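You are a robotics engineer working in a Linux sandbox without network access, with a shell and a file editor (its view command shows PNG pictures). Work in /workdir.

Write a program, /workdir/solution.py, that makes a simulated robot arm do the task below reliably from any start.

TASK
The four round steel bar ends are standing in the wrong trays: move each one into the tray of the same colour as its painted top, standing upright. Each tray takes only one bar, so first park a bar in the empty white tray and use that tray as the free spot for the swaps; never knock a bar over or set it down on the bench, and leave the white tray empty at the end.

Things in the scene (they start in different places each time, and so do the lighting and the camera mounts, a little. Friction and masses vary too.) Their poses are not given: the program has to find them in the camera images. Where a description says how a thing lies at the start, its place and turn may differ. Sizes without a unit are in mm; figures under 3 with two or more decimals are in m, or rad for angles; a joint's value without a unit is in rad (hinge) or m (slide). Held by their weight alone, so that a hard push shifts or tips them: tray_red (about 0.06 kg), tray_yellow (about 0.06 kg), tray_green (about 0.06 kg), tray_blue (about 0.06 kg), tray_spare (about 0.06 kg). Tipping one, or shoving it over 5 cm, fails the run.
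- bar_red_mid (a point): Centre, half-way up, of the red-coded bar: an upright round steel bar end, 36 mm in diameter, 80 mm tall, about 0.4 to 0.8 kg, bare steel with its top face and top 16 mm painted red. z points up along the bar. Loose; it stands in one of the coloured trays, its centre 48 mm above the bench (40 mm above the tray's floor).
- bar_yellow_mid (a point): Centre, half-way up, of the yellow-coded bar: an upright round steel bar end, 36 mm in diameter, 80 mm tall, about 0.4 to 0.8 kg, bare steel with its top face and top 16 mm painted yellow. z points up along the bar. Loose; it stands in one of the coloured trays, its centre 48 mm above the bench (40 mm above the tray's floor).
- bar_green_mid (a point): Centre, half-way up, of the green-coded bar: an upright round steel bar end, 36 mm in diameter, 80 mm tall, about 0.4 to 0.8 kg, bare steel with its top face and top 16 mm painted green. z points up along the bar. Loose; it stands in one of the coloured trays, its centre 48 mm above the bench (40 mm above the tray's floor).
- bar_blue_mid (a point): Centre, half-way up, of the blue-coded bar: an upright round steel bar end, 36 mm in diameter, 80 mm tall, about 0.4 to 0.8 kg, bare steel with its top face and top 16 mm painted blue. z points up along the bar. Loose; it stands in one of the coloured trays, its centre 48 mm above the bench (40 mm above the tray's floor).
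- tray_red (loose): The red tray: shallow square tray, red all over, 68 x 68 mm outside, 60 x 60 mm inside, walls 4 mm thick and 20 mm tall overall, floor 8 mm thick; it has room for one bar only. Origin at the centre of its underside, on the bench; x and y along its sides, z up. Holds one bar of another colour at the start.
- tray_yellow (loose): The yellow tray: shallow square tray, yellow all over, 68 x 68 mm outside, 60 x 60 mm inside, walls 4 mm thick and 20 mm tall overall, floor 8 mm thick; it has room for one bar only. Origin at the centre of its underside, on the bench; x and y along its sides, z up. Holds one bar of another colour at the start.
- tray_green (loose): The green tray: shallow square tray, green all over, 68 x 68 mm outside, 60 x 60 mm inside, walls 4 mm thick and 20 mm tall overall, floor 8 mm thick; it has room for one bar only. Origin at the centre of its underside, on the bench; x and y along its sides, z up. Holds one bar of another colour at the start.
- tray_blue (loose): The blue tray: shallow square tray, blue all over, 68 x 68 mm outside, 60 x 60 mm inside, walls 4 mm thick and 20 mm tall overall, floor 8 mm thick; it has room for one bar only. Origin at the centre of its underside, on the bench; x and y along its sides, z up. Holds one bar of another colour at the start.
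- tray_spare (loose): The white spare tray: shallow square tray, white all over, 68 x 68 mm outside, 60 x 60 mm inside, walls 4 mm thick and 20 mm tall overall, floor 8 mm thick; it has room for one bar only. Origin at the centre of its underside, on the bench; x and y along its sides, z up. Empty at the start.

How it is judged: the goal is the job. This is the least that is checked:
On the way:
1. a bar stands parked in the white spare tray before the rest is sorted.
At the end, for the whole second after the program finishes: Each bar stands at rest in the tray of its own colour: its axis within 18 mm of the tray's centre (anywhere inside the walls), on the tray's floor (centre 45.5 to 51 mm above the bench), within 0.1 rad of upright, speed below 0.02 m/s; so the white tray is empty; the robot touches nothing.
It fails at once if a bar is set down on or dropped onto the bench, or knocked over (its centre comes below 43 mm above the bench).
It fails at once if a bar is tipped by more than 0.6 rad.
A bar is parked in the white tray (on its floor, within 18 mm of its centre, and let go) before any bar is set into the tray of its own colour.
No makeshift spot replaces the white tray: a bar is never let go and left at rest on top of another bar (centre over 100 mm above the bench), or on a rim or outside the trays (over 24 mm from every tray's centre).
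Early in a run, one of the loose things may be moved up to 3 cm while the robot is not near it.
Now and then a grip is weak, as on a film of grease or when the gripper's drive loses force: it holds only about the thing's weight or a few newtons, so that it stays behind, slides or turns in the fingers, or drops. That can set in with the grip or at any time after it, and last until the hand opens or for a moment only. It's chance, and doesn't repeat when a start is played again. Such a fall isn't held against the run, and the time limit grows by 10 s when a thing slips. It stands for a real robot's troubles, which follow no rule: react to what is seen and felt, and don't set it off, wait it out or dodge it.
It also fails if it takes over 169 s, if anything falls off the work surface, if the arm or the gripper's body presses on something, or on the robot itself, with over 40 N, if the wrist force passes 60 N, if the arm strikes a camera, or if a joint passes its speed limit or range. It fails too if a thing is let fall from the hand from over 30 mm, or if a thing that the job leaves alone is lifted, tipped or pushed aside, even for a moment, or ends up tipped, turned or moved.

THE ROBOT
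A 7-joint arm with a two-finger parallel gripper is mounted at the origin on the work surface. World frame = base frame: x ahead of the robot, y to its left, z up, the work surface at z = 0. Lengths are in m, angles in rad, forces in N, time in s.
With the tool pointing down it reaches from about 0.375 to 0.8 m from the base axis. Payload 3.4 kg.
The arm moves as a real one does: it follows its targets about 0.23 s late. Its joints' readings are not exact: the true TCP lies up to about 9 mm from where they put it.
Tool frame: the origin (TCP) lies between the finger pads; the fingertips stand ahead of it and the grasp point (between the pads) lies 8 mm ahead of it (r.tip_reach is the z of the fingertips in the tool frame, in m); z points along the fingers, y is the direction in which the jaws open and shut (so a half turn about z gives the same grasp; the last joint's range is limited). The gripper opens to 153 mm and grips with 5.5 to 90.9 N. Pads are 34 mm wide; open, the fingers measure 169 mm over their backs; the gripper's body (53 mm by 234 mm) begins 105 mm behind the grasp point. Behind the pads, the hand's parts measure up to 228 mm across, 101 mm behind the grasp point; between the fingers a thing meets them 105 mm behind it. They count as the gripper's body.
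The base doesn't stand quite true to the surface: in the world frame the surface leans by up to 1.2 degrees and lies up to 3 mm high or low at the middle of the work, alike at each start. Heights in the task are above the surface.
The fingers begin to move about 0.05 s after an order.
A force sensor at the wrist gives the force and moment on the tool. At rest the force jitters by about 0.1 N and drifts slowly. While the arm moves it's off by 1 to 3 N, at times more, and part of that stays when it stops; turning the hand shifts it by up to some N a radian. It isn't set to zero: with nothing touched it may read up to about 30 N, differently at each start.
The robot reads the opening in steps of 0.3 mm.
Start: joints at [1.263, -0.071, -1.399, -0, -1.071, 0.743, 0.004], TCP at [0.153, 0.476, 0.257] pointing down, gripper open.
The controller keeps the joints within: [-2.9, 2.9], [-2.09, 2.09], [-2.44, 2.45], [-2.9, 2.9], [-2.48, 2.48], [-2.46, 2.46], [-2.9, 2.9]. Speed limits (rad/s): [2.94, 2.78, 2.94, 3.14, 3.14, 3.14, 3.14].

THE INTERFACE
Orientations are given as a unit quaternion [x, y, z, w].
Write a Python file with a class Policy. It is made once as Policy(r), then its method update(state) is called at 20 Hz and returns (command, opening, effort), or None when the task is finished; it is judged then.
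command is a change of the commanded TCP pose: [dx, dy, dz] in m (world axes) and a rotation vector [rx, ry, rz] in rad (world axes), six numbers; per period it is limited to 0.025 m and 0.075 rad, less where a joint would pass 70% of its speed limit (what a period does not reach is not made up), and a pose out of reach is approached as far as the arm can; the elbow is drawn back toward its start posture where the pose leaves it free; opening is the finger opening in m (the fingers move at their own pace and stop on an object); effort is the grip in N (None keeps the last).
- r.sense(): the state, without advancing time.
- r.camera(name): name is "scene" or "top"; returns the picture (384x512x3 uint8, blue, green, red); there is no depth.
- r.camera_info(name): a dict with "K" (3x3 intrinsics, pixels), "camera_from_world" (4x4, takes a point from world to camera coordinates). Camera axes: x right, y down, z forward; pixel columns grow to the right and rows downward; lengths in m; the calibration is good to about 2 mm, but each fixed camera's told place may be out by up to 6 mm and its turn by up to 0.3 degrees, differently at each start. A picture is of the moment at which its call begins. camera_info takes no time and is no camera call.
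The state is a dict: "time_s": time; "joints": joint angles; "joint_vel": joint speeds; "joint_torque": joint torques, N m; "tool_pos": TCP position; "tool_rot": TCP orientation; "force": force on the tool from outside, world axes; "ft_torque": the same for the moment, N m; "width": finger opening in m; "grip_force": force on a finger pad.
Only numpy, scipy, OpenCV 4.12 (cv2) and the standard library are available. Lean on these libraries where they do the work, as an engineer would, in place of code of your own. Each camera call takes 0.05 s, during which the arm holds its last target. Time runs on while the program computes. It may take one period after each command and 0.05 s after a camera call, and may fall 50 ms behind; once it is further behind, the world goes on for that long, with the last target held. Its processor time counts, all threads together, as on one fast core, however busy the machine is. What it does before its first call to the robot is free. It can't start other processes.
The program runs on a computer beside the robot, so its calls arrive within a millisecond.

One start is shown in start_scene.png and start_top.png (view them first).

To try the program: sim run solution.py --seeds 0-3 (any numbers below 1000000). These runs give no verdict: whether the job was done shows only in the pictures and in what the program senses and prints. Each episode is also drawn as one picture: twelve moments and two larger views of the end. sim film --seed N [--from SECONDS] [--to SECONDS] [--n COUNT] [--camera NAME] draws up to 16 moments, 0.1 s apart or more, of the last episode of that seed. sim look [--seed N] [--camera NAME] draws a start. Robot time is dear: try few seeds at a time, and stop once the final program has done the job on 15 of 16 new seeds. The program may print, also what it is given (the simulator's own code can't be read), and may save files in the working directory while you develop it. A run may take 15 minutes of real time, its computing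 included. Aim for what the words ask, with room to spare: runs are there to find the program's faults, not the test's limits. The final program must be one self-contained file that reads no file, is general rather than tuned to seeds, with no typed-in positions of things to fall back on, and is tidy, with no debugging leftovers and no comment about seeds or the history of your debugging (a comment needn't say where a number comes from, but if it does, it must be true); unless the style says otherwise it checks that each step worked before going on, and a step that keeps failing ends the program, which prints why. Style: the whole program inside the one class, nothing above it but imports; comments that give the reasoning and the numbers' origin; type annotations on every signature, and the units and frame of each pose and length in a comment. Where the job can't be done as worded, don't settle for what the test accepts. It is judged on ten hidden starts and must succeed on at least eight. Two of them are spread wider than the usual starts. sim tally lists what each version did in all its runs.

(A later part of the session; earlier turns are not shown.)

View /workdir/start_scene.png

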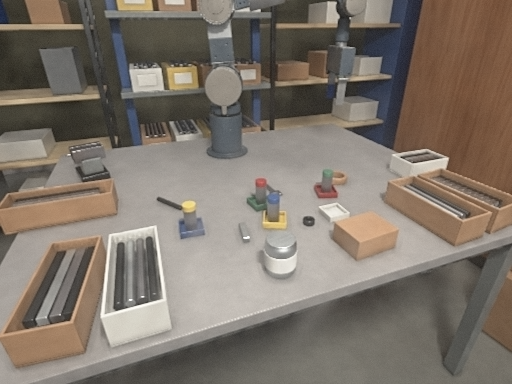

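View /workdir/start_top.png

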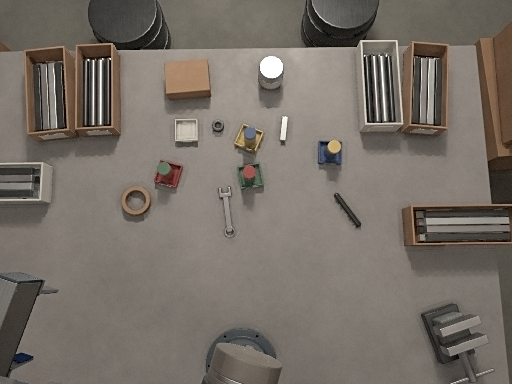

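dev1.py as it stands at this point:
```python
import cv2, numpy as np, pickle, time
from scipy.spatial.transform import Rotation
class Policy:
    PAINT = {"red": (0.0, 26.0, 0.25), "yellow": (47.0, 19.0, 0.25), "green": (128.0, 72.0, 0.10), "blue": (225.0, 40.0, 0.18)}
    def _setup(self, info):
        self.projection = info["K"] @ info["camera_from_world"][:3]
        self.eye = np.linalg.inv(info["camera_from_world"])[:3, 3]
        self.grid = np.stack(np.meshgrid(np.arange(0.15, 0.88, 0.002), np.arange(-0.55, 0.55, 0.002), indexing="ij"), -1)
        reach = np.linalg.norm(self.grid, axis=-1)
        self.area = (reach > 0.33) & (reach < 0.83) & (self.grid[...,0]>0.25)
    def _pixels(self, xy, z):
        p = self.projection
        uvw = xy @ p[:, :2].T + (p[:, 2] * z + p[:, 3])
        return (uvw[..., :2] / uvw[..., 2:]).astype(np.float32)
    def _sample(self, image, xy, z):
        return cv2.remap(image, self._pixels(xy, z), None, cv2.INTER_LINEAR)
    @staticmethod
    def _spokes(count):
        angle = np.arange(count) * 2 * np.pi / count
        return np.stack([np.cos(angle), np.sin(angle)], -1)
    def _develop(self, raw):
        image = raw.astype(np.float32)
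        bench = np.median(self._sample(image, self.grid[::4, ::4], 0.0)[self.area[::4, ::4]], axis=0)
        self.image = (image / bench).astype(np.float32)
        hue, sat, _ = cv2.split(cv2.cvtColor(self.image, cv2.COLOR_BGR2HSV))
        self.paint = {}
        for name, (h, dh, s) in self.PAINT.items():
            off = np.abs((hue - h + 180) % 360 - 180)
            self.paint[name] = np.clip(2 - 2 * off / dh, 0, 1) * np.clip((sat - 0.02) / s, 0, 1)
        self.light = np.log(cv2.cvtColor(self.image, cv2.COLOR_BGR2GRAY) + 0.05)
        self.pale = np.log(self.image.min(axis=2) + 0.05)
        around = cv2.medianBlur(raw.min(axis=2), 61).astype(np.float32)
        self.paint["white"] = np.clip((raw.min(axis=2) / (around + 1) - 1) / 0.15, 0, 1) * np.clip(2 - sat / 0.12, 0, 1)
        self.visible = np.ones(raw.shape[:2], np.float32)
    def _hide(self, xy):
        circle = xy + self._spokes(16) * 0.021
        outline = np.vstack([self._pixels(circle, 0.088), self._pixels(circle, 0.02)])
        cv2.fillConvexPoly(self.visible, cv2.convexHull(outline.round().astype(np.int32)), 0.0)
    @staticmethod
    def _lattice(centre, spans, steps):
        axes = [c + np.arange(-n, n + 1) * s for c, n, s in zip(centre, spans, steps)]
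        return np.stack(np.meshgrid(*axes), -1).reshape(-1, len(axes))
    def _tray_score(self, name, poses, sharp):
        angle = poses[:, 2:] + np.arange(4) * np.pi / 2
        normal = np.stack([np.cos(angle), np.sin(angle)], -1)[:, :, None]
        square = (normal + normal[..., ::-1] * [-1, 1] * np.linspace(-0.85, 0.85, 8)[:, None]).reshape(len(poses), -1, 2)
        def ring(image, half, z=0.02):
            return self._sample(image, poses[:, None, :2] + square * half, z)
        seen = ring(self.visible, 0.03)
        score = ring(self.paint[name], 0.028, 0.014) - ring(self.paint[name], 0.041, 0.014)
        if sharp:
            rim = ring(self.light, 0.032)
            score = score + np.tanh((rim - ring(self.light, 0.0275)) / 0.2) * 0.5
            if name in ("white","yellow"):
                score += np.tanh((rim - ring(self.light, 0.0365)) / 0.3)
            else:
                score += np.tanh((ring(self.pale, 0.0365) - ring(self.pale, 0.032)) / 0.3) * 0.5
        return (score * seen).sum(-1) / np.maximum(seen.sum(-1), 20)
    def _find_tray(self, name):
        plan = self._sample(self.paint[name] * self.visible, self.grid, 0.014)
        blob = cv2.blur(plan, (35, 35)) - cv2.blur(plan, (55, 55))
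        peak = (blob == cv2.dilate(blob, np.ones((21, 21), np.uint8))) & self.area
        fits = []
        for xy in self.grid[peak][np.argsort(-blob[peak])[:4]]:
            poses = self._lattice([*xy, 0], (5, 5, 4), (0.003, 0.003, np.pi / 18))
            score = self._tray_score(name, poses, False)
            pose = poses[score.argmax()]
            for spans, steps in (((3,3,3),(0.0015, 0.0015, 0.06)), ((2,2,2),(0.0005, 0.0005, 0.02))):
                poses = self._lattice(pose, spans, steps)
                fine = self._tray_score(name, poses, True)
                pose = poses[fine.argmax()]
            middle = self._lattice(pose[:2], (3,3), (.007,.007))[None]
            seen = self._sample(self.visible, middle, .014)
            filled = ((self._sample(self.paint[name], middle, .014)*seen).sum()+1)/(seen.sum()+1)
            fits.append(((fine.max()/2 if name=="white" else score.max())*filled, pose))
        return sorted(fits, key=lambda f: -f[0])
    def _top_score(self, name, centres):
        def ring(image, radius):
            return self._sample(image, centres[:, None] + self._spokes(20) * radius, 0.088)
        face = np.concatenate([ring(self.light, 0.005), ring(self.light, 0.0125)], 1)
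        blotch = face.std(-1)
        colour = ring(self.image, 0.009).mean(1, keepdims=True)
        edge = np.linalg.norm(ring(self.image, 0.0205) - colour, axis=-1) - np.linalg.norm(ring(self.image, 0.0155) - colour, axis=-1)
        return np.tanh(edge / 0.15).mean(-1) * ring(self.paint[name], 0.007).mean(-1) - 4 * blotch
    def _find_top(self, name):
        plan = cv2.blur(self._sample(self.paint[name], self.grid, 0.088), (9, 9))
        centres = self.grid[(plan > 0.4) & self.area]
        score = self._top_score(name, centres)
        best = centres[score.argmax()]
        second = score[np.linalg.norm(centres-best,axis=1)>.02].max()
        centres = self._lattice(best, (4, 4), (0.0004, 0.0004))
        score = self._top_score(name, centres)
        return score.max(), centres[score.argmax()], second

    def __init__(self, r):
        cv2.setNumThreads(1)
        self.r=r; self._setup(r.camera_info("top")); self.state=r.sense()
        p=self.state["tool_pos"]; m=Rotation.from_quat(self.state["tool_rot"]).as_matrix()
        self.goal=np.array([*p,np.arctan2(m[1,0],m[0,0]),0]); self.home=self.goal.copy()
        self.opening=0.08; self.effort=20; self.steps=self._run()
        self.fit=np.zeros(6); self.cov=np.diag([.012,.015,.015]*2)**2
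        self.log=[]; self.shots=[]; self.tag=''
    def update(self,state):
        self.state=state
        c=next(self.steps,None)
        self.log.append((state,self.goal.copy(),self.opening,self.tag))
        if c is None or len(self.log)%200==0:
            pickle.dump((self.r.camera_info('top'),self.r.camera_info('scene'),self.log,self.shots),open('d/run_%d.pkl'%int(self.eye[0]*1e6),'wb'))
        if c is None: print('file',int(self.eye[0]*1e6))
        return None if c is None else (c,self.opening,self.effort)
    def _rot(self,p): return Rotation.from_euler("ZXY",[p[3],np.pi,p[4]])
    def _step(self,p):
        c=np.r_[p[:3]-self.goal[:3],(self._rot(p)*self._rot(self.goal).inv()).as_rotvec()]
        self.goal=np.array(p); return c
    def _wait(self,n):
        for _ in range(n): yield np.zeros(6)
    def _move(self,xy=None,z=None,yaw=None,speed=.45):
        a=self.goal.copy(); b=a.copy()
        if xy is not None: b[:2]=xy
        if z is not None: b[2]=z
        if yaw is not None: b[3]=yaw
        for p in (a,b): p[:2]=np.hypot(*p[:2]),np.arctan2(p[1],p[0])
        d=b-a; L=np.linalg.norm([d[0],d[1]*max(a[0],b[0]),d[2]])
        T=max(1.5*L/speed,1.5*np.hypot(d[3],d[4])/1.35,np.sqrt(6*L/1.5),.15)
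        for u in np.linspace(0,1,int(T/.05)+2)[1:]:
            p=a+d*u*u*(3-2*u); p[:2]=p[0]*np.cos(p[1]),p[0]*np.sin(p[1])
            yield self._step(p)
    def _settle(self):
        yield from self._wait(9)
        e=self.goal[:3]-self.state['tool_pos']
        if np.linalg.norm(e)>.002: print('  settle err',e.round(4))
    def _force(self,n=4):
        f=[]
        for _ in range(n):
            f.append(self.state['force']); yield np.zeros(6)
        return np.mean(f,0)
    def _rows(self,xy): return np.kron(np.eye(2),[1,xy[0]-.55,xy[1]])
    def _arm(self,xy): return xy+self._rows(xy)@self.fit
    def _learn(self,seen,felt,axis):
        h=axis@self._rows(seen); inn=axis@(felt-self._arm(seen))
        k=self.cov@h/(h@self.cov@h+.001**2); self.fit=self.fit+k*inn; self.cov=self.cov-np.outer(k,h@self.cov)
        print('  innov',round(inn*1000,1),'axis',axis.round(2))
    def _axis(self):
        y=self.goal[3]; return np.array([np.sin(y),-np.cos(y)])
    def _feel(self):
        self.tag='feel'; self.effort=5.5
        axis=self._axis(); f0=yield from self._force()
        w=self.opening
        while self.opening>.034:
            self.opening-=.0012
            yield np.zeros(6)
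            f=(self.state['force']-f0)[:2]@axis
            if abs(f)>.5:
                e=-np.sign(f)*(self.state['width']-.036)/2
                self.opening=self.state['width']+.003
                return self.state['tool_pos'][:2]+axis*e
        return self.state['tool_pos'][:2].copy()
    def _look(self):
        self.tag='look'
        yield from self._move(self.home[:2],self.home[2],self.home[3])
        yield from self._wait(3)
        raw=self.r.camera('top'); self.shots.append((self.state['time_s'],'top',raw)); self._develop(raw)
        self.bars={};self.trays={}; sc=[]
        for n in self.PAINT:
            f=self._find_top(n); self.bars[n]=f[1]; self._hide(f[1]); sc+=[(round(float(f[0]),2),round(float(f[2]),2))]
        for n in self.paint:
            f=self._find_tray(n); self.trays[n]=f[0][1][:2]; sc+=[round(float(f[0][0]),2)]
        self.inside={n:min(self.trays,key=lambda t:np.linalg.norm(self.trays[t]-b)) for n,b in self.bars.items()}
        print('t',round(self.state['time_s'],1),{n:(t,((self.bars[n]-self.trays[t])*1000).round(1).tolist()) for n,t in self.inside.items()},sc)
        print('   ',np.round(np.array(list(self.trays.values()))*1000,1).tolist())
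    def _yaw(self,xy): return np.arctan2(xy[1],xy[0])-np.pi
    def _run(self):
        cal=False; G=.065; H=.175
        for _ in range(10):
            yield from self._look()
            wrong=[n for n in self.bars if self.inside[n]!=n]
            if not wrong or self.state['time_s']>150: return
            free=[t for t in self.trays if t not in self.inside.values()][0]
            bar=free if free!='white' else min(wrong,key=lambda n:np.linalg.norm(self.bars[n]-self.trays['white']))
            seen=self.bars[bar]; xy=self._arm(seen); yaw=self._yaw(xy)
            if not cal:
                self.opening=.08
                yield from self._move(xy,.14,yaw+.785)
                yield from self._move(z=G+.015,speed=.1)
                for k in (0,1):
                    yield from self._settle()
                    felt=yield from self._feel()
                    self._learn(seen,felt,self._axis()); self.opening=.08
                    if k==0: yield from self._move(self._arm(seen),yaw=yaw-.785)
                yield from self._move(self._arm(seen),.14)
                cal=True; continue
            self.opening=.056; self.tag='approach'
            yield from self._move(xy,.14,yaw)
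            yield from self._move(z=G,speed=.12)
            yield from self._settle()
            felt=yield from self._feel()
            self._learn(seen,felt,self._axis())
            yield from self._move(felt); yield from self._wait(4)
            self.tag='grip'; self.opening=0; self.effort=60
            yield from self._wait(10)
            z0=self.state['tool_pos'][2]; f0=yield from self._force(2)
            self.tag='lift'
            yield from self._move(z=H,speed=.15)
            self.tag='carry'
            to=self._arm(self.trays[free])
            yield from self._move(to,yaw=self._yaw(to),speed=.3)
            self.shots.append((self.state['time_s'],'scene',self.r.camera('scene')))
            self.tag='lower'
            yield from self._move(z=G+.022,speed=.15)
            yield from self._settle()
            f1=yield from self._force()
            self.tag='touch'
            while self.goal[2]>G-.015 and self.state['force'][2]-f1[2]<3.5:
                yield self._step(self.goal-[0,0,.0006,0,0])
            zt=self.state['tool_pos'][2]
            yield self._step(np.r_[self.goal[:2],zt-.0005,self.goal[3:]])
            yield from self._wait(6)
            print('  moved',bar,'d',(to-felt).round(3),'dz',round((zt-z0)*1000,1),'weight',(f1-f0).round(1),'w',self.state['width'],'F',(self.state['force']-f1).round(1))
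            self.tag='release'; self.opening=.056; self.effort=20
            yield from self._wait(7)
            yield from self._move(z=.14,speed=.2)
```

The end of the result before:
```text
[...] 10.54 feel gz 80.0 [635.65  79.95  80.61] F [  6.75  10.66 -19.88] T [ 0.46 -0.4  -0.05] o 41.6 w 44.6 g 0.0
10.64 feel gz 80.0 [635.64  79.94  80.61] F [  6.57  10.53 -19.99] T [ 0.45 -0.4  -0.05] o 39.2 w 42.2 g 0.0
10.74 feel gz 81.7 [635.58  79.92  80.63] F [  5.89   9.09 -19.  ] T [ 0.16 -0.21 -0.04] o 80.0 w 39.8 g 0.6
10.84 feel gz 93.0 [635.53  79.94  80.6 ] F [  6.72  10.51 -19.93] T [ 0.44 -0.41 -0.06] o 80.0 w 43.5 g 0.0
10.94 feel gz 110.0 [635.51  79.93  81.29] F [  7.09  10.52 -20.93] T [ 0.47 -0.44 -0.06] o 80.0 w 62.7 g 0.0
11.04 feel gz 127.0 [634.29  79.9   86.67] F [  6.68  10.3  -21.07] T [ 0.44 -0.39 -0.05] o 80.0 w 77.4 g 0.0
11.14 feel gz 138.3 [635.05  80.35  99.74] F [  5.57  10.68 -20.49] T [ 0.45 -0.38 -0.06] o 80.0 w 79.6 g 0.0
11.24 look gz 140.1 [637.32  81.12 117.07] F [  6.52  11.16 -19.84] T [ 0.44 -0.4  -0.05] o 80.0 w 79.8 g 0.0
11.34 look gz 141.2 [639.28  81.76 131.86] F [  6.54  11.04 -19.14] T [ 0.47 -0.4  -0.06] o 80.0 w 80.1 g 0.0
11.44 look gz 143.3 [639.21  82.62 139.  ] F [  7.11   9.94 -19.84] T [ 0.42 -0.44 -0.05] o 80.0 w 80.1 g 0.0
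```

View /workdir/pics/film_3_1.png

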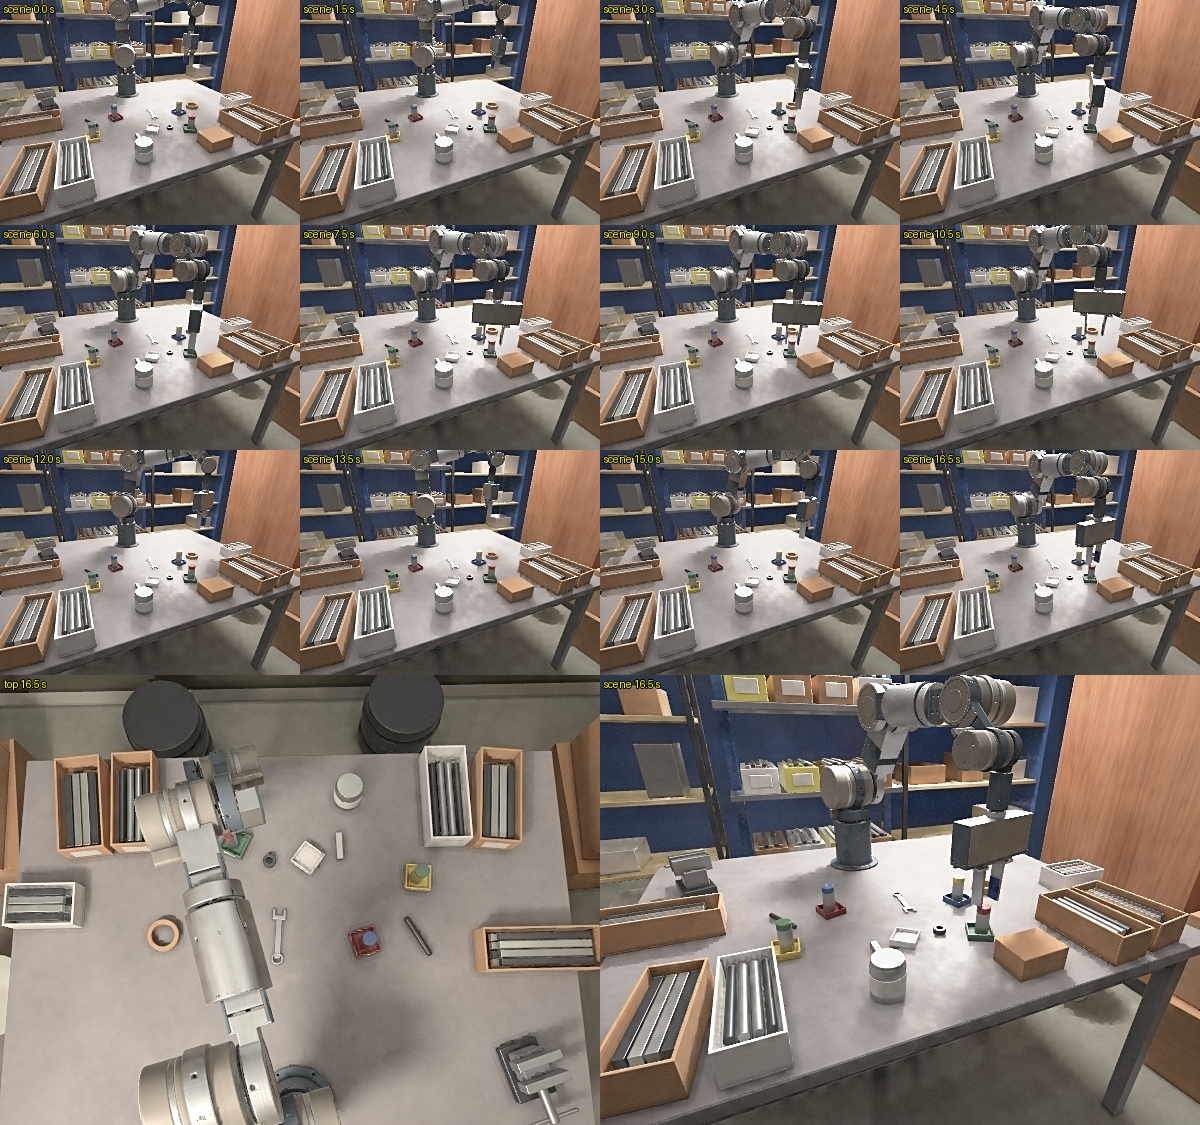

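```bash
cd /workdir; cat > solution.py <<'E'
from collections.abc import Generator
from typing import Any

import cv2
import numpy as np
from scipy.spatial.transform import Rotation


class Policy:
    """Sorts four upright bars into the trays of their colours, by way of the white tray."""

    Motion = Generator[np.ndarray, None, Any]

    PAINT = {"red": (0.0, 26.0, 0.25), "yellow": (47.0, 19.0, 0.25),
             "green": (128.0, 72.0, 0.10), "blue": (225.0, 40.0, 0.18)}
    PERIOD = 0.05
    BAR_WIDTH = 0.036
    TOP_Z = 0.088
    RIM_Z = 0.020
    GRIP_Z = 0.062
    HOVER_Z = 0.140
    LIFT = 0.120
    GRIP_FORCE = 50.0

    def __init__(self, r: Any) -> None:
        cv2.setNumThreads(1)
        self.r = r
        self.grid = np.stack(np.meshgrid(np.arange(0.15, 0.88, 0.002), np.arange(-0.55, 0.55, 0.002),
                                         indexing="ij"), -1)
        reach = np.linalg.norm(self.grid, axis=-1)
        self.area = (reach > 0.33) & (reach < 0.83) & (self.grid[..., 0] > 0.25)
        info = r.camera_info("top")
        self.projection = info["K"] @ info["camera_from_world"][:3]
        self.state = r.sense()
        axes = Rotation.from_quat(self.state["tool_rot"]).as_matrix()
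        self.goal = np.array([*self.state["tool_pos"], np.arctan2(axes[1, 0], axes[0, 0]), 0.0])
        self.home = self.goal.copy()
        self.opening, self.effort = self.state["width"], self.GRIP_FORCE
        self.offset, self.offset_cov = np.zeros(6), np.diag([0.012, 0.015, 0.015] * 2) ** 2
        self.trays, self.bars, self.places = {}, {}, {}
        self.steps = self._sort()

    def update(self, state: dict) -> tuple[np.ndarray, float, float] | None:
        self.state = state
        try:
            command = next(self.steps, None)
        except RuntimeError as reason:
            print(f"Giving up at {state['time_s']:.1f} s: {reason}")
            return None
        return None if command is None else (command, self.opening, self.effort)

    def _note(self, *a): pass

    # ---- The job

    def _sort(self) -> Motion:
        parked, failures = False, 0
        yield from self._survey()
        yield from self._calibrate()
        while True:
            parked = parked or "white" in self.places.values()
            if all(self.places.get(bar) == bar for bar in self.PAINT):
                print(f"All four bars seen in their own trays at {self.state['time_s']:.1f} s.")
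                return
            bar, tray = self._next_move(parked)
            trouble = yield from self._transfer(bar, tray)
            yield from self._survey()
            if self.places.get(bar) == tray:
                failures = 0
                continue
            failures += 1
            print(f"{self.state['time_s']:.1f} s: {bar} bar did not reach the {tray} tray: {trouble}")
            if failures == 4:
                raise RuntimeError("four moves in a row failed")

    def _next_move(self, parked: bool) -> tuple[str, str]:
        if len(self.bars) < 4:
            raise RuntimeError("a bar is missing")
        free = [tray for tray in self.trays if tray not in self.places.values()]
        wrong = [bar for bar in self.bars if self.places[bar] != bar]
        wrong = [bar for bar in wrong if self.places[bar] is None] or wrong
        for bar in wrong:
            if parked and bar in free:
                return bar, bar
        tray = "white" if "white" in free else free[0]
        return min(wrong, key=lambda bar: np.linalg.norm(self.bars[bar] - self.trays[tray])), tray

    def _calibrate(self) -> Motion:
        for _ in range(3):
            bar, _ = self._next_move(False)
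            seen = self.bars[bar]
            before = self.offset, self.offset_cov
            yaw = self._clear_yaw(seen, both=True)
            self.opening = 0.084
            ok = yield from self._straddle(self._to_arm(seen), yaw + np.pi / 4, self.GRIP_Z + 0.012)
            for turn in (np.pi / 4, -np.pi / 4):
                if not ok:
                    break
                if turn < 0:
                    yield from self._move(xy=self._to_arm(seen), yaw=yaw + turn)
                    yield from self._wait(0.45)
                felt = yield from self._feel()
                self.opening = 0.084
                ok = felt is not None
                if ok:
                    self._learn(seen, felt)
                yield from self._wait(0.15)
            yield from self._survey()
            if ok and bar in self.bars and np.linalg.norm(self.bars[bar] - seen) < 0.004:
                return
            self.offset, self.offset_cov = before
        raise RuntimeError("could not find a bar by touch where the camera shows it")

    def _transfer(self, bar: str, tray: str) -> Motion:
        seen = self.bars[bar]
        self.opening = 0.064
        if not (yield from self._straddle(self._to_arm(seen), self._clear_yaw(seen), self.GRIP_Z)):
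            return "a finger met something on the way down"
        felt = yield from self._feel()
        if felt is None:
            self.opening = 0.064
            return "it was not between the pads"
        self._learn(seen, felt)
        yield from self._move(xy=felt)
        yield from self._wait(0.25)
        empty = self.state["force"]
        self.opening, self.effort = 0.0, self.GRIP_FORCE
        yield from self._wait(0.35)
        start = self.state["tool_pos"].copy()
        self._note("lift")
        yield from self._move(z=self.GRIP_Z + self.LIFT, speed=0.15)
        target = self._to_arm(self.trays[tray])
        self._note("carry")
        if self._holding():
            yield from self._move(xy=target, yaw=self._clear_yaw(self.trays[tray]), speed=0.25)
        if not self._holding():
            self.opening = 0.064
            return "it slipped out of the hand"
        self._note("lower")
        yield from self._move(z=self.GRIP_Z + 0.055, speed=0.15)
        yield from self._wait(0.2)
        self._note("touch")
        touched = yield from self._descend(self.GRIP_Z + 0.008, 0.025)
        if not touched:
            touched = yield from self._descend(self.GRIP_Z - 0.025, 0.012)
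        self._note("placed", bar, tray, "from", start.round(3), "d mm", ((self.state["tool_pos"] - start) * 1000).round(1), touched)
        yield from self._wait(0.2)
        self.opening = 0.060
        yield from self._wait(0.3)
        return "it was not seen there afterwards"

    def _holding(self) -> bool:
        return self.state["width"] > self.BAR_WIDTH - 0.006

    # ---- Touch

    def _straddle(self, xy: np.ndarray, yaw: float, z: float) -> Motion:
        self._note("approach")
        yield from self._move(xy=xy, z=self.HOVER_Z, yaw=yaw)
        yield from self._move(z=self.TOP_Z + self.r.tip_reach + 0.014)
        yield from self._wait(0.15)
        if (yield from self._descend(self.TOP_Z + self.r.tip_reach - 0.016, 0.028)):
            return False
        yield from self._move(z=z, speed=0.08)
        yield from self._wait(0.4)
        return True

    def _descend(self, z: float, speed: float) -> Motion:
        recent = [self.state["force"][2]]
        while self.goal[2] > z:
            yield self._aim(self.goal - [0, 0, speed * self.PERIOD, 0, 0])
            if self.state["force"][2] - np.median(recent[-20:]) > 3.5:
                yield self._aim(np.r_[self.goal[:2], self.state["tool_pos"][2], self.goal[3:]])
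                return True
            recent.append(self.state["force"][2])
        return False

    def _feel(self) -> Motion:
        self._note("feel")
        self.effort = 5.5
        rest = []
        while self.opening > self.BAR_WIDTH - 0.008:
            rest.append(self.state["ft_torque"])
            self.opening -= 0.0015
            yield np.zeros(6)
            if self.state["grip_force"] > 0.1:
                width = self.state["width"]
                self.opening = width + 0.003
                moment = self.state["ft_torque"] - np.median(rest[-6:], axis=0)
                side = np.sign(self._jaw_axis() @ [-moment[1], moment[0]])
                if width < self.BAR_WIDTH - 0.0015:
                    return None
                return self.state["tool_pos"][:2] + self._jaw_axis() * side * max(width - self.BAR_WIDTH, 0) / 2
        return None

    def _jaw_axis(self) -> np.ndarray:
        return np.array([np.sin(self.goal[3]), -np.cos(self.goal[3])])

    @staticmethod
    def _offset_rows(xy: np.ndarray) -> np.ndarray:
        return np.kron(np.eye(2), [1.0, xy[0] - 0.55, xy[1]])

    def _to_arm(self, xy: np.ndarray) -> np.ndarray:
        return xy + self._offset_rows(xy) @ self.offset

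    def _learn(self, seen: np.ndarray, felt: np.ndarray) -> None:
        row = self._jaw_axis() @ self._offset_rows(seen)
        gain = self.offset_cov @ row / (row @ self.offset_cov @ row + 0.0012 ** 2)
        self._note("innov", round(1000 * self._jaw_axis() @ (felt - self._to_arm(seen)), 1))
        self.offset = self.offset + gain * (self._jaw_axis() @ (felt - self._to_arm(seen)))
        self.offset_cov = self.offset_cov - np.outer(gain, row @ self.offset_cov)

    # ---- Motion

    def _aim(self, pose: np.ndarray) -> np.ndarray:
        old, new = (Rotation.from_euler("ZXY", [p[3], np.pi, p[4]]) for p in (self.goal, pose))
        command = np.r_[pose[:3] - self.goal[:3], (new * old.inv()).as_rotvec()]
        self.goal = pose
        return command

    def _wait(self, seconds: float) -> Motion:
        for _ in range(round(seconds / self.PERIOD)):
            yield np.zeros(6)

    def _move(self, xy=None, z=None, yaw=None, tilt=None, speed: float = 0.45) -> Motion:
        start, end = self.goal.copy(), self.goal.copy()
        for index, value in ((slice(2), xy), (2, z), (3, yaw), (4, tilt)):
            if value is not None:
                end[index] = value
        for pose in (start, end):
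            pose[:2] = np.hypot(*pose[:2]), np.arctan2(pose[1], pose[0])
        change = end - start
        length = np.linalg.norm(change[:3] * [1, max(start[0], end[0]), 1])
        seconds = max(1.5 * length / speed, 1.5 * np.hypot(*change[3:]) / 1.35, np.sqrt(6 * length / 1.5))
        for u in np.linspace(0, 1, int(seconds / self.PERIOD) + 2)[1:]:
            pose = start + change * u * u * (3 - 2 * u)
            pose[:2] = pose[0] * np.cos(pose[1]), pose[0] * np.sin(pose[1])
            yield self._aim(pose)

    def _clear_yaw(self, xy: np.ndarray, both: bool = False) -> float:
        twists = np.linspace(-1, 1, 13) * (np.pi / 4 if both else np.pi / 2)
        yaws = np.arctan2(xy[1], xy[0]) - np.pi + twists
        busy = cv2.blur(np.abs(cv2.Laplacian(self.light, cv2.CV_32F)), (5, 5)) + 1 - self.visible
        cost = 0.01 * np.abs(twists)
        for turn in (np.pi / 4, -np.pi / 4) if both else (0.0,):
            jaws = np.stack([np.sin(yaws + turn), -np.cos(yaws + turn)], -1)
            spots = xy + jaws[:, None] * np.array([-0.09, -0.075, -0.06, 0.06, 0.075, 0.09])[:, None]
            cost = cost + self._sample(busy, spots, 0.07).mean(-1)
        return yaws[cost.argmin()]

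    # ---- Sight

    def _survey(self) -> Motion:
        self._note("survey")
        if self.goal[2] < self.HOVER_Z:
            yield from self._move(z=self.HOVER_Z, speed=0.2)
        yield from self._move(xy=self.home[:2], z=self.home[2], yaw=self.home[3])
        yield from self._wait(0.1)
        self._read(self.r.camera("top"))

    def _read(self, picture: np.ndarray) -> None:
        self._develop(picture)
        self.bars = {}
        self.scores = {}
        for name in self.PAINT:
            score, xy = self._find_top(name)
            self.scores["b" + name] = score
            if score > 0.45:
                self.bars[name] = xy
                self._hide(xy)
        for name in self.paint:
            score, xy = self._find_tray(name)
            self.scores["t" + name] = score
            if score > 0.1:
                self.trays[name] = xy
            elif name not in self.trays:
                raise RuntimeError(f"the {name} tray is not to be seen")
        self.places = {}
        for name, xy in self.bars.items():
            tray = min(self.trays, key=lambda t: np.linalg.norm(self.trays[t] - xy))
            self.places[name] = tray if np.linalg.norm(self.trays[tray] - xy) < 0.024 else None

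    def _pixels(self, xy: np.ndarray, z: float) -> np.ndarray:
        p = self.projection
        uvw = xy @ p[:, :2].T + (p[:, 2] * z + p[:, 3])
        return (uvw[..., :2] / uvw[..., 2:]).astype(np.float32)

    def _sample(self, image: np.ndarray, xy: np.ndarray, z: float) -> np.ndarray:
        return cv2.remap(image, self._pixels(xy, z), None, cv2.INTER_LINEAR)

    @staticmethod
    def _spokes(count: int) -> np.ndarray:
        angle = np.arange(count) * 2 * np.pi / count
        return np.stack([np.cos(angle), np.sin(angle)], -1)

    @staticmethod
    def _lattice(centre, spans, steps) -> np.ndarray:
        axes = [c + np.arange(-n, n + 1) * s for c, n, s in zip(centre, spans, steps)]
        return np.stack(np.meshgrid(*axes), -1).reshape(-1, len(axes))

    def _develop(self, picture: np.ndarray) -> None:
        image = picture.astype(np.float32)
        bench = np.median(self._sample(image, self.grid[::4, ::4], 0.0)[self.area[::4, ::4]], axis=0)
        self.image = image / bench
        hue, saturation, _ = cv2.split(cv2.cvtColor(self.image, cv2.COLOR_BGR2HSV))
        self.paint = {}
        for name, (middle, spread, full) in self.PAINT.items():
            off = np.abs((hue - middle + 180) % 360 - 180)
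            self.paint[name] = np.clip(2 - 2 * off / spread, 0, 1) * np.clip((saturation - 0.02) / full, 0, 1)
        weakest = picture.min(axis=2)
        brighter = weakest / (cv2.medianBlur(weakest, 61).astype(np.float32) + 1) - 1
        self.paint["white"] = np.clip(brighter / 0.15, 0, 1) * np.clip(2 - saturation / 0.12, 0, 1)
        self.light = np.log(cv2.cvtColor(self.image, cv2.COLOR_BGR2GRAY) + 0.05)
        self.pale = np.log(self.image.min(axis=2) + 0.05)
        self.visible = np.ones_like(self.light)

    def _hide(self, xy: np.ndarray) -> None:
        circle = xy + self._spokes(16) * 0.021
        outline = np.vstack([self._pixels(circle, self.TOP_Z), self._pixels(circle, self.RIM_Z)])
        cv2.fillConvexPoly(self.visible, cv2.convexHull(outline.round().astype(np.int32)), 0.0)

    def _top_score(self, name: str, centres: np.ndarray) -> np.ndarray:
        def ring(image: np.ndarray, radius: float) -> np.ndarray:
            return self._sample(image, centres[:, None] + self._spokes(20) * radius, self.TOP_Z)

        blotch = np.hstack([ring(self.light, 0.005), ring(self.light, 0.0125)]).std(-1)
        colour = ring(self.image, 0.009).mean(1, keepdims=True)
        outside, inside = (np.linalg.norm(ring(self.image, r) - colour, axis=-1) for r in (0.0205, 0.0155))
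        return np.tanh((outside - inside) / 0.15).mean(-1) * ring(self.paint[name], 0.007).mean(-1) - 4 * blotch

    def _find_top(self, name: str) -> tuple[float, np.ndarray]:
        plan = cv2.blur(self._sample(self.paint[name], self.grid, self.TOP_Z), (9, 9))
        centres = self.grid[(plan > 0.4) & self.area][:30000]
        if not len(centres):
            return 0.0, np.zeros(2)
        centres = self._lattice(centres[self._top_score(name, centres).argmax()], (4, 4), (0.0004, 0.0004))
        score = self._top_score(name, centres)
        return score.max(), centres[score.argmax()]

    def _tray_score(self, name: str, poses: np.ndarray, sharp: bool) -> np.ndarray:
        angle = poses[:, 2:] + np.arange(4) * np.pi / 2
        normal = np.stack([np.cos(angle), np.sin(angle)], -1)[:, :, None]
        square = normal + normal[..., ::-1] * [-1, 1] * np.linspace(-0.85, 0.85, 8)[:, None]

        def ring(image: np.ndarray, half: float, z: float = self.RIM_Z) -> np.ndarray:
            return self._sample(image, poses[:, None, :2] + square.reshape(len(poses), -1, 2) * half, z)

        score = ring(self.paint[name], 0.028, 0.014) - ring(self.paint[name], 0.041, 0.014)
        if sharp:
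            rim = ring(self.light, 0.032)
            score += 0.5 * np.tanh((rim - ring(self.light, 0.0275)) / 0.2)
            if name in ("white", "yellow"):
                score += np.tanh((rim - ring(self.light, 0.0365)) / 0.3)
            else:
                score += 0.5 * np.tanh((ring(self.pale, 0.0365) - ring(self.pale, 0.032)) / 0.3)
        seen = ring(self.visible, 0.03)
        return (score * seen).sum(-1) / np.maximum(seen.sum(-1), 20)

    def _find_tray(self, name: str) -> tuple[float, np.ndarray]:
        if name in self.trays:
            guesses = [self._lattice([*self.trays[name], 0], (9, 9, 3), (0.004, 0.004, np.pi / 14))]
        else:
            plan = self._sample(self.paint[name] * self.visible, self.grid, 0.014)
            blob = cv2.blur(plan, (35, 35)) - cv2.blur(plan, (55, 55))
            peak = (blob == cv2.dilate(blob, np.ones((21, 21), np.uint8))) & self.area
            guesses = [self._lattice([*xy, 0], (5, 5, 4), (0.003, 0.003, np.pi / 18))
                       for xy in self.grid[peak][np.argsort(-blob[peak])[:5]]]
        fits = []
        for poses in guesses:
            score = self._tray_score(name, poses, name == "white")
            for spans, steps in (((3, 3, 3), (0.0015, 0.0015, 0.06)), ((2, 2, 2), (0.0005, 0.0005, 0.02))):
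                poses = self._lattice(poses[score.argmax()], spans, steps)
                score = self._tray_score(name, poses, True)
            xy = poses[score.argmax(), :2]
            floor = self._lattice(xy, (3, 3), (0.007, 0.007))[None]
            seen = self._sample(self.visible, floor, 0.014)
            filled = (self._sample(self.paint[name], floor, 0.014) * seen).sum() / max(seen.sum(), 1)
            fits.append((score.max() * filled, xy))
        self.fits = fits
        return max(fits, key=lambda fit: fit[0])
E
cat > wrap.txt <<'E'


import pickle
Base = Policy
class Policy(Base):
    def __init__(s, r):
        s.log=[]; s.shots=[]; s.tag=''; super().__init__(r)
        s.name='d/run_%d.pkl'%int(abs(s.projection[0,3])*1e3); print(s.name); s.f=open(s.name,'wb')
        pickle.dump(('info',r.camera_info('top'),r.camera_info('scene')),s.f); s.weak=False
    def _note(s,*a):
        s.tag=a[0]
        if len(a)>1: print('   %.1f'%s.state['time_s'],*a)
    def _read(s,p):
        pickle.dump(('shot',s.state['time_s'],p),s.f); s.f.flush()
        old=dict(s.trays); super()._read(p)
        mv={t:round(1000*float(np.linalg.norm(s.trays[t]-old[t]))) for t in old if np.linalg.norm(s.trays[t]-old[t])>.003}
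        print('%.1f'%s.state['time_s'],' '.join('%s>%s(%.0f)'%(b[0],(t or '-')[0],1000*np.linalg.norm(s.bars[b]-s.trays[t]) if t else 0) for b,t in s.places.items()),np.round(np.array(list(s.scores.values()),float),2).tolist(),mv or '')
    def update(s,st):
        c=super().update(st)
        pickle.dump(('log',(st,s.goal.copy(),s.opening,s.tag)),s.f); s.f.flush()
        weak=s.tag in('lift','carry','lower','touch') and (st['grip_force']<.8*s.effort or abs(st['width']-.0355)>.0012)
        if weak and not s.weak: print('   %.2f WEAK'%st['time_s'],s.tag,st['grip_force'],st['width'])
        s.weak=weak
        return c
E
cat > lib.py <<'E'
import pickle
def load(n):
    f=open(n,'rb'); log=[];sh=[]
    while True:
        try: x=pickle.load(f)
        except Exception: break
        if x[0]=='info': info=x[1:]
        elif x[0]=='log': log.append(x[1])
        else: sh.append(x[1:])
    return info,log,sh
E
sed -i "s/^_,_,log,sh=.*/from lib import load; _,log,sh=load(sys.argv[1])/" show.py; rm d/run_*; cat solution.py wrap.txt > dev.py; time sim run dev.py --seeds 0-2
```

```text
seed 0: ran (123.96 s, 1.01 s of it while the program computed)
  peaks (forces smoothed over 0.04 s; joint_speed as a share of its limit): {'wrist_N': 13.99, 'joint_speed': 0.49}
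  printed:
    d/run_313554.pkl
    0.1 r>b(10) y>g(3) g>y(4) b>r(6) [0.88, 0.94, 0.64, 0.87, 1.58, 1.76, 1.61, 1.39, 1.67] 
       7.0 innov 0.0
       10.9 innov -1.6
    14.2 r>b(10) y>g(3) g>y(4) b>r(6) [0.88, 0.93, 0.62, 0.88, 1.57, 1.77, 1.61, 1.4, 1.7] {'white': 17}
       20.4 innov -0.2
       27.0 placed red white from [0.635 0.079 0.062] d mm [-58.9 130.5  -0.9] True
    30.1 r>w(3) y>g(3) g>y(4) b>r(5) [0.91, 0.94, 0.62, 0.87, 1.59, 1.77, 1.61, 1.27, 0.64] 
       36.8 innov -1.3
       44.1 placed blue blue from [ 0.643 -0.099  0.062] d mm [-15.7 173.9  -1.1] True
    47.8 r>w(3) y>g(3) g>y(4) b>b(2) [0.91, 0.94, 0.63, 0.82, 1.39, 1.79, 1.61, 1.48, 0.58] 
       53.3 innov -2.2
       61.0 placed red red from [0.575 0.208 0.062] d mm [  63.4 -306.5    2.1] True
    65.4 r>r(2) y>g(3) g>y(4) b>b(2) [0.83, 0.94, 0.61, 0.79, 1.65, 1.77, 1.6, 1.51, 1.7] 
       73.0 innov 0.2
       82.1 placed green white from [ 0.648 -0.272  0.063] d mm [-69.8 482.2  -3.5] True
    85.3 r>r(1) y>g(3) g>w(4) b>b(2) [0.82, 0.94, 0.86, 0.81, 1.65, 1.47, 1.61, 1.49, 1.01] 
       92.3 innov -0.6
       92.96 WEAK lift 22.588551342487335 0.035511
       98.6 placed yellow yellow from [ 0.501 -0.274  0.063] d mm [144.7   1.9   2.7] True
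    103.7 r>r(1) y>y(2) g>w(3) b>b(3) [0.83, 0.88, 0.87, 0.8, 1.66, 1.77, 1.54, 1.5, 1.01] 
       109.3 innov 1.4
       117.9 placed green green from [0.582 0.211 0.062] d mm [ -83.  -487.1    2.9] True
    122.5 r>r(2) y>y(2) g>g(6) b>b(2) [0.83, 0.89, 0.86, 0.8, 1.64, 1.77, 1.63, 1.5, 1.7] 
    All four bars seen in their own trays at 122.5 s.
seed 1: ran (107.49 s, 0.89 s of it while the program computed)
  peaks (forces smoothed over 0.04 s; joint_speed as a share of its limit): {'wrist_N': 17.03, 'joint_speed': 0.41}
  printed:
    d/run_329062.pkl
    0.1 r>g(8) y>b(3) g>y(2) b>r(4) [0.82, 0.92, 0.77, 0.89, 1.41, 1.65, 1.45, 1.36, 1.85] 
       6.1 innov -13.9
       10.1 innov -0.7
    13.5 r>g(14) y>b(4) g>y(3) b>r(4) [0.84, 0.94, 0.76, 0.88, 1.4, 1.8, 1.47, 1.16, 1.91] {'green': 6, 'blue': 7, 'white': 25}
       19.7 innov 0.1
       26.6 placed red white from [0.697 0.161 0.063] d mm [ -50.1 -202.4    0.8] True
    30.7 r>w(5) y>b(3) g>y(7) b>r(4) [0.79, 0.93, 0.77, 0.88, 1.4, 1.15, 1.29, 1.35, 1.52] {'yellow': 11, 'green': 6, 'blue': 7}
       38.1 innov -5.1
       46.6 placed green green from [ 0.585 -0.336  0.063] d mm [110.4 489.6   3.9] True
    50.5 r>w(5) y>b(3) g>g(5) b>r(4) [0.78, 0.93, 0.62, 0.86, 1.41, 1.68, 1.45, 1.34, 1.52] {'yellow': 11}
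       55.7 innov 0.4
       64.9 placed yellow yellow from [0.493 0.205 0.062] d mm [  91.4 -545.3    3.9] True
    70.2 r>w(5) y>y(9) g>g(10) b>r(4) [0.78, 0.93, 0.6, 0.88, 1.41, 1.16, 1.42, 1.22, 1.52] {'yellow': 11, 'green': 6}
       76.8 innov 0.1
       85.3 placed blue blue from [ 0.413 -0.192  0.063] d mm [ 79.5 400.   -2.2] True
    88.1 r>w(5) y>y(2) g>g(6) b>b(4) [0.78, 0.94, 0.64, 0.71, 1.31, 1.72, 1.43, 1.4, 1.5] {'yellow': 10, 'green': 6}
       94.6 innov 0.6
       102.0 placed red red from [ 0.643 -0.038  0.062] d mm [-227.9 -151.6    0.3] True
    106.0 r>r(5) y>y(2) g>g(6) b>b(5) [0.8, 0.93, 0.63, 0.73, 1.47, 1.78, 1.43, 1.43, 1.89] 
    All four bars seen in their own trays at 106.0 s.
seed 2: ran (105.46 s, 0.91 s of it while the program computed)
  peaks (forces smoothed over 0.04 s; joint_speed as a share of its limit): {'wrist_N': 15.8, 'joint_speed': 0.42}
  printed:
    d/run_314865.pkl
    0.1 r>g(6) y>b(4) g>y(3) b>r(15) [0.85, 0.86, 0.86, 0.91, 1.4, 1.48, 1.45, 1.38, 1.99] 
       8.4 innov 0.7
       12.1 innov -5.3
    16.8 r>g(7) y>b(3) g>y(11) b>r(15) [0.86, 0.87, 0.87, 0.89, 1.37, 0.98, 1.4, 1.33, 1.9] {'yellow': 10, 'white': 17}
       24.4 innov -0.0
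       31.2 placed red white from [ 0.683 -0.234  0.063] d mm [-188.9  -26.9   -0.5] True
    35.7 r>w(2) y>b(5) g>y(11) b>r(15) [0.92, 0.86, 0.87, 0.9, 1.38, 0.99, 1.27, 1.36, 0.68] 
       42.1 innov 0.3
       49.3 placed green green from [0.64  0.044 0.062] d mm [  36.8 -281.2    2.1] True
    54.5 r>w(3) y>b(5) g>g(2) b>r(15) [0.92, 0.85, 0.77, 0.89, 1.38, 1.52, 1.44, 1.39, 0.7] {'yellow': 11}
       60.2 innov -0.1
       66.6 placed yellow yellow from [0.59  0.172 0.062] d mm [  48.  -126.7    0.8] True
    70.5 r>w(3) y>y(4) g>g(2) b>r(10) [0.91, 0.89, 0.74, 0.89, 1.33, 1.07, 1.44, 1.32, 0.69] {'red': 6}
       75.6 innov -0.2
       82.1 placed blue blue from [0.459 0.208 0.062] d mm [131.6 -39.6   0.5] True
    85.4 r>w(3) y>y(12) g>g(2) b>b(2) [0.91, 0.88, 0.75, 0.83, 1.21, 0.95, 1.44, 1.36, 0.7] {'red': 3, 'yellow': 10}
       92.3 innov 0.6
       101.2 placed red red from [ 0.492 -0.259  0.062] d mm [-30.4 461.1  -3.1] True
    104.0 r>r(2) y>y(12) g>g(2) b>b(1) [0.91, 0.88, 0.75, 0.8, 1.38, 0.94, 1.45, 1.4, 1.9] 
    All four bars seen in their own trays at 104.0 s.
seed 0 drawn, picture: /workdir/pics/film_6_0.png
seed 1 drawn, picture: /workdir/pics/film_6_1.png
seed 2 drawn, picture: /workdir/pics/film_6_2.png
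3 run

real	1m43.475s
user	0m0.029s
sys	0m0.010s
```

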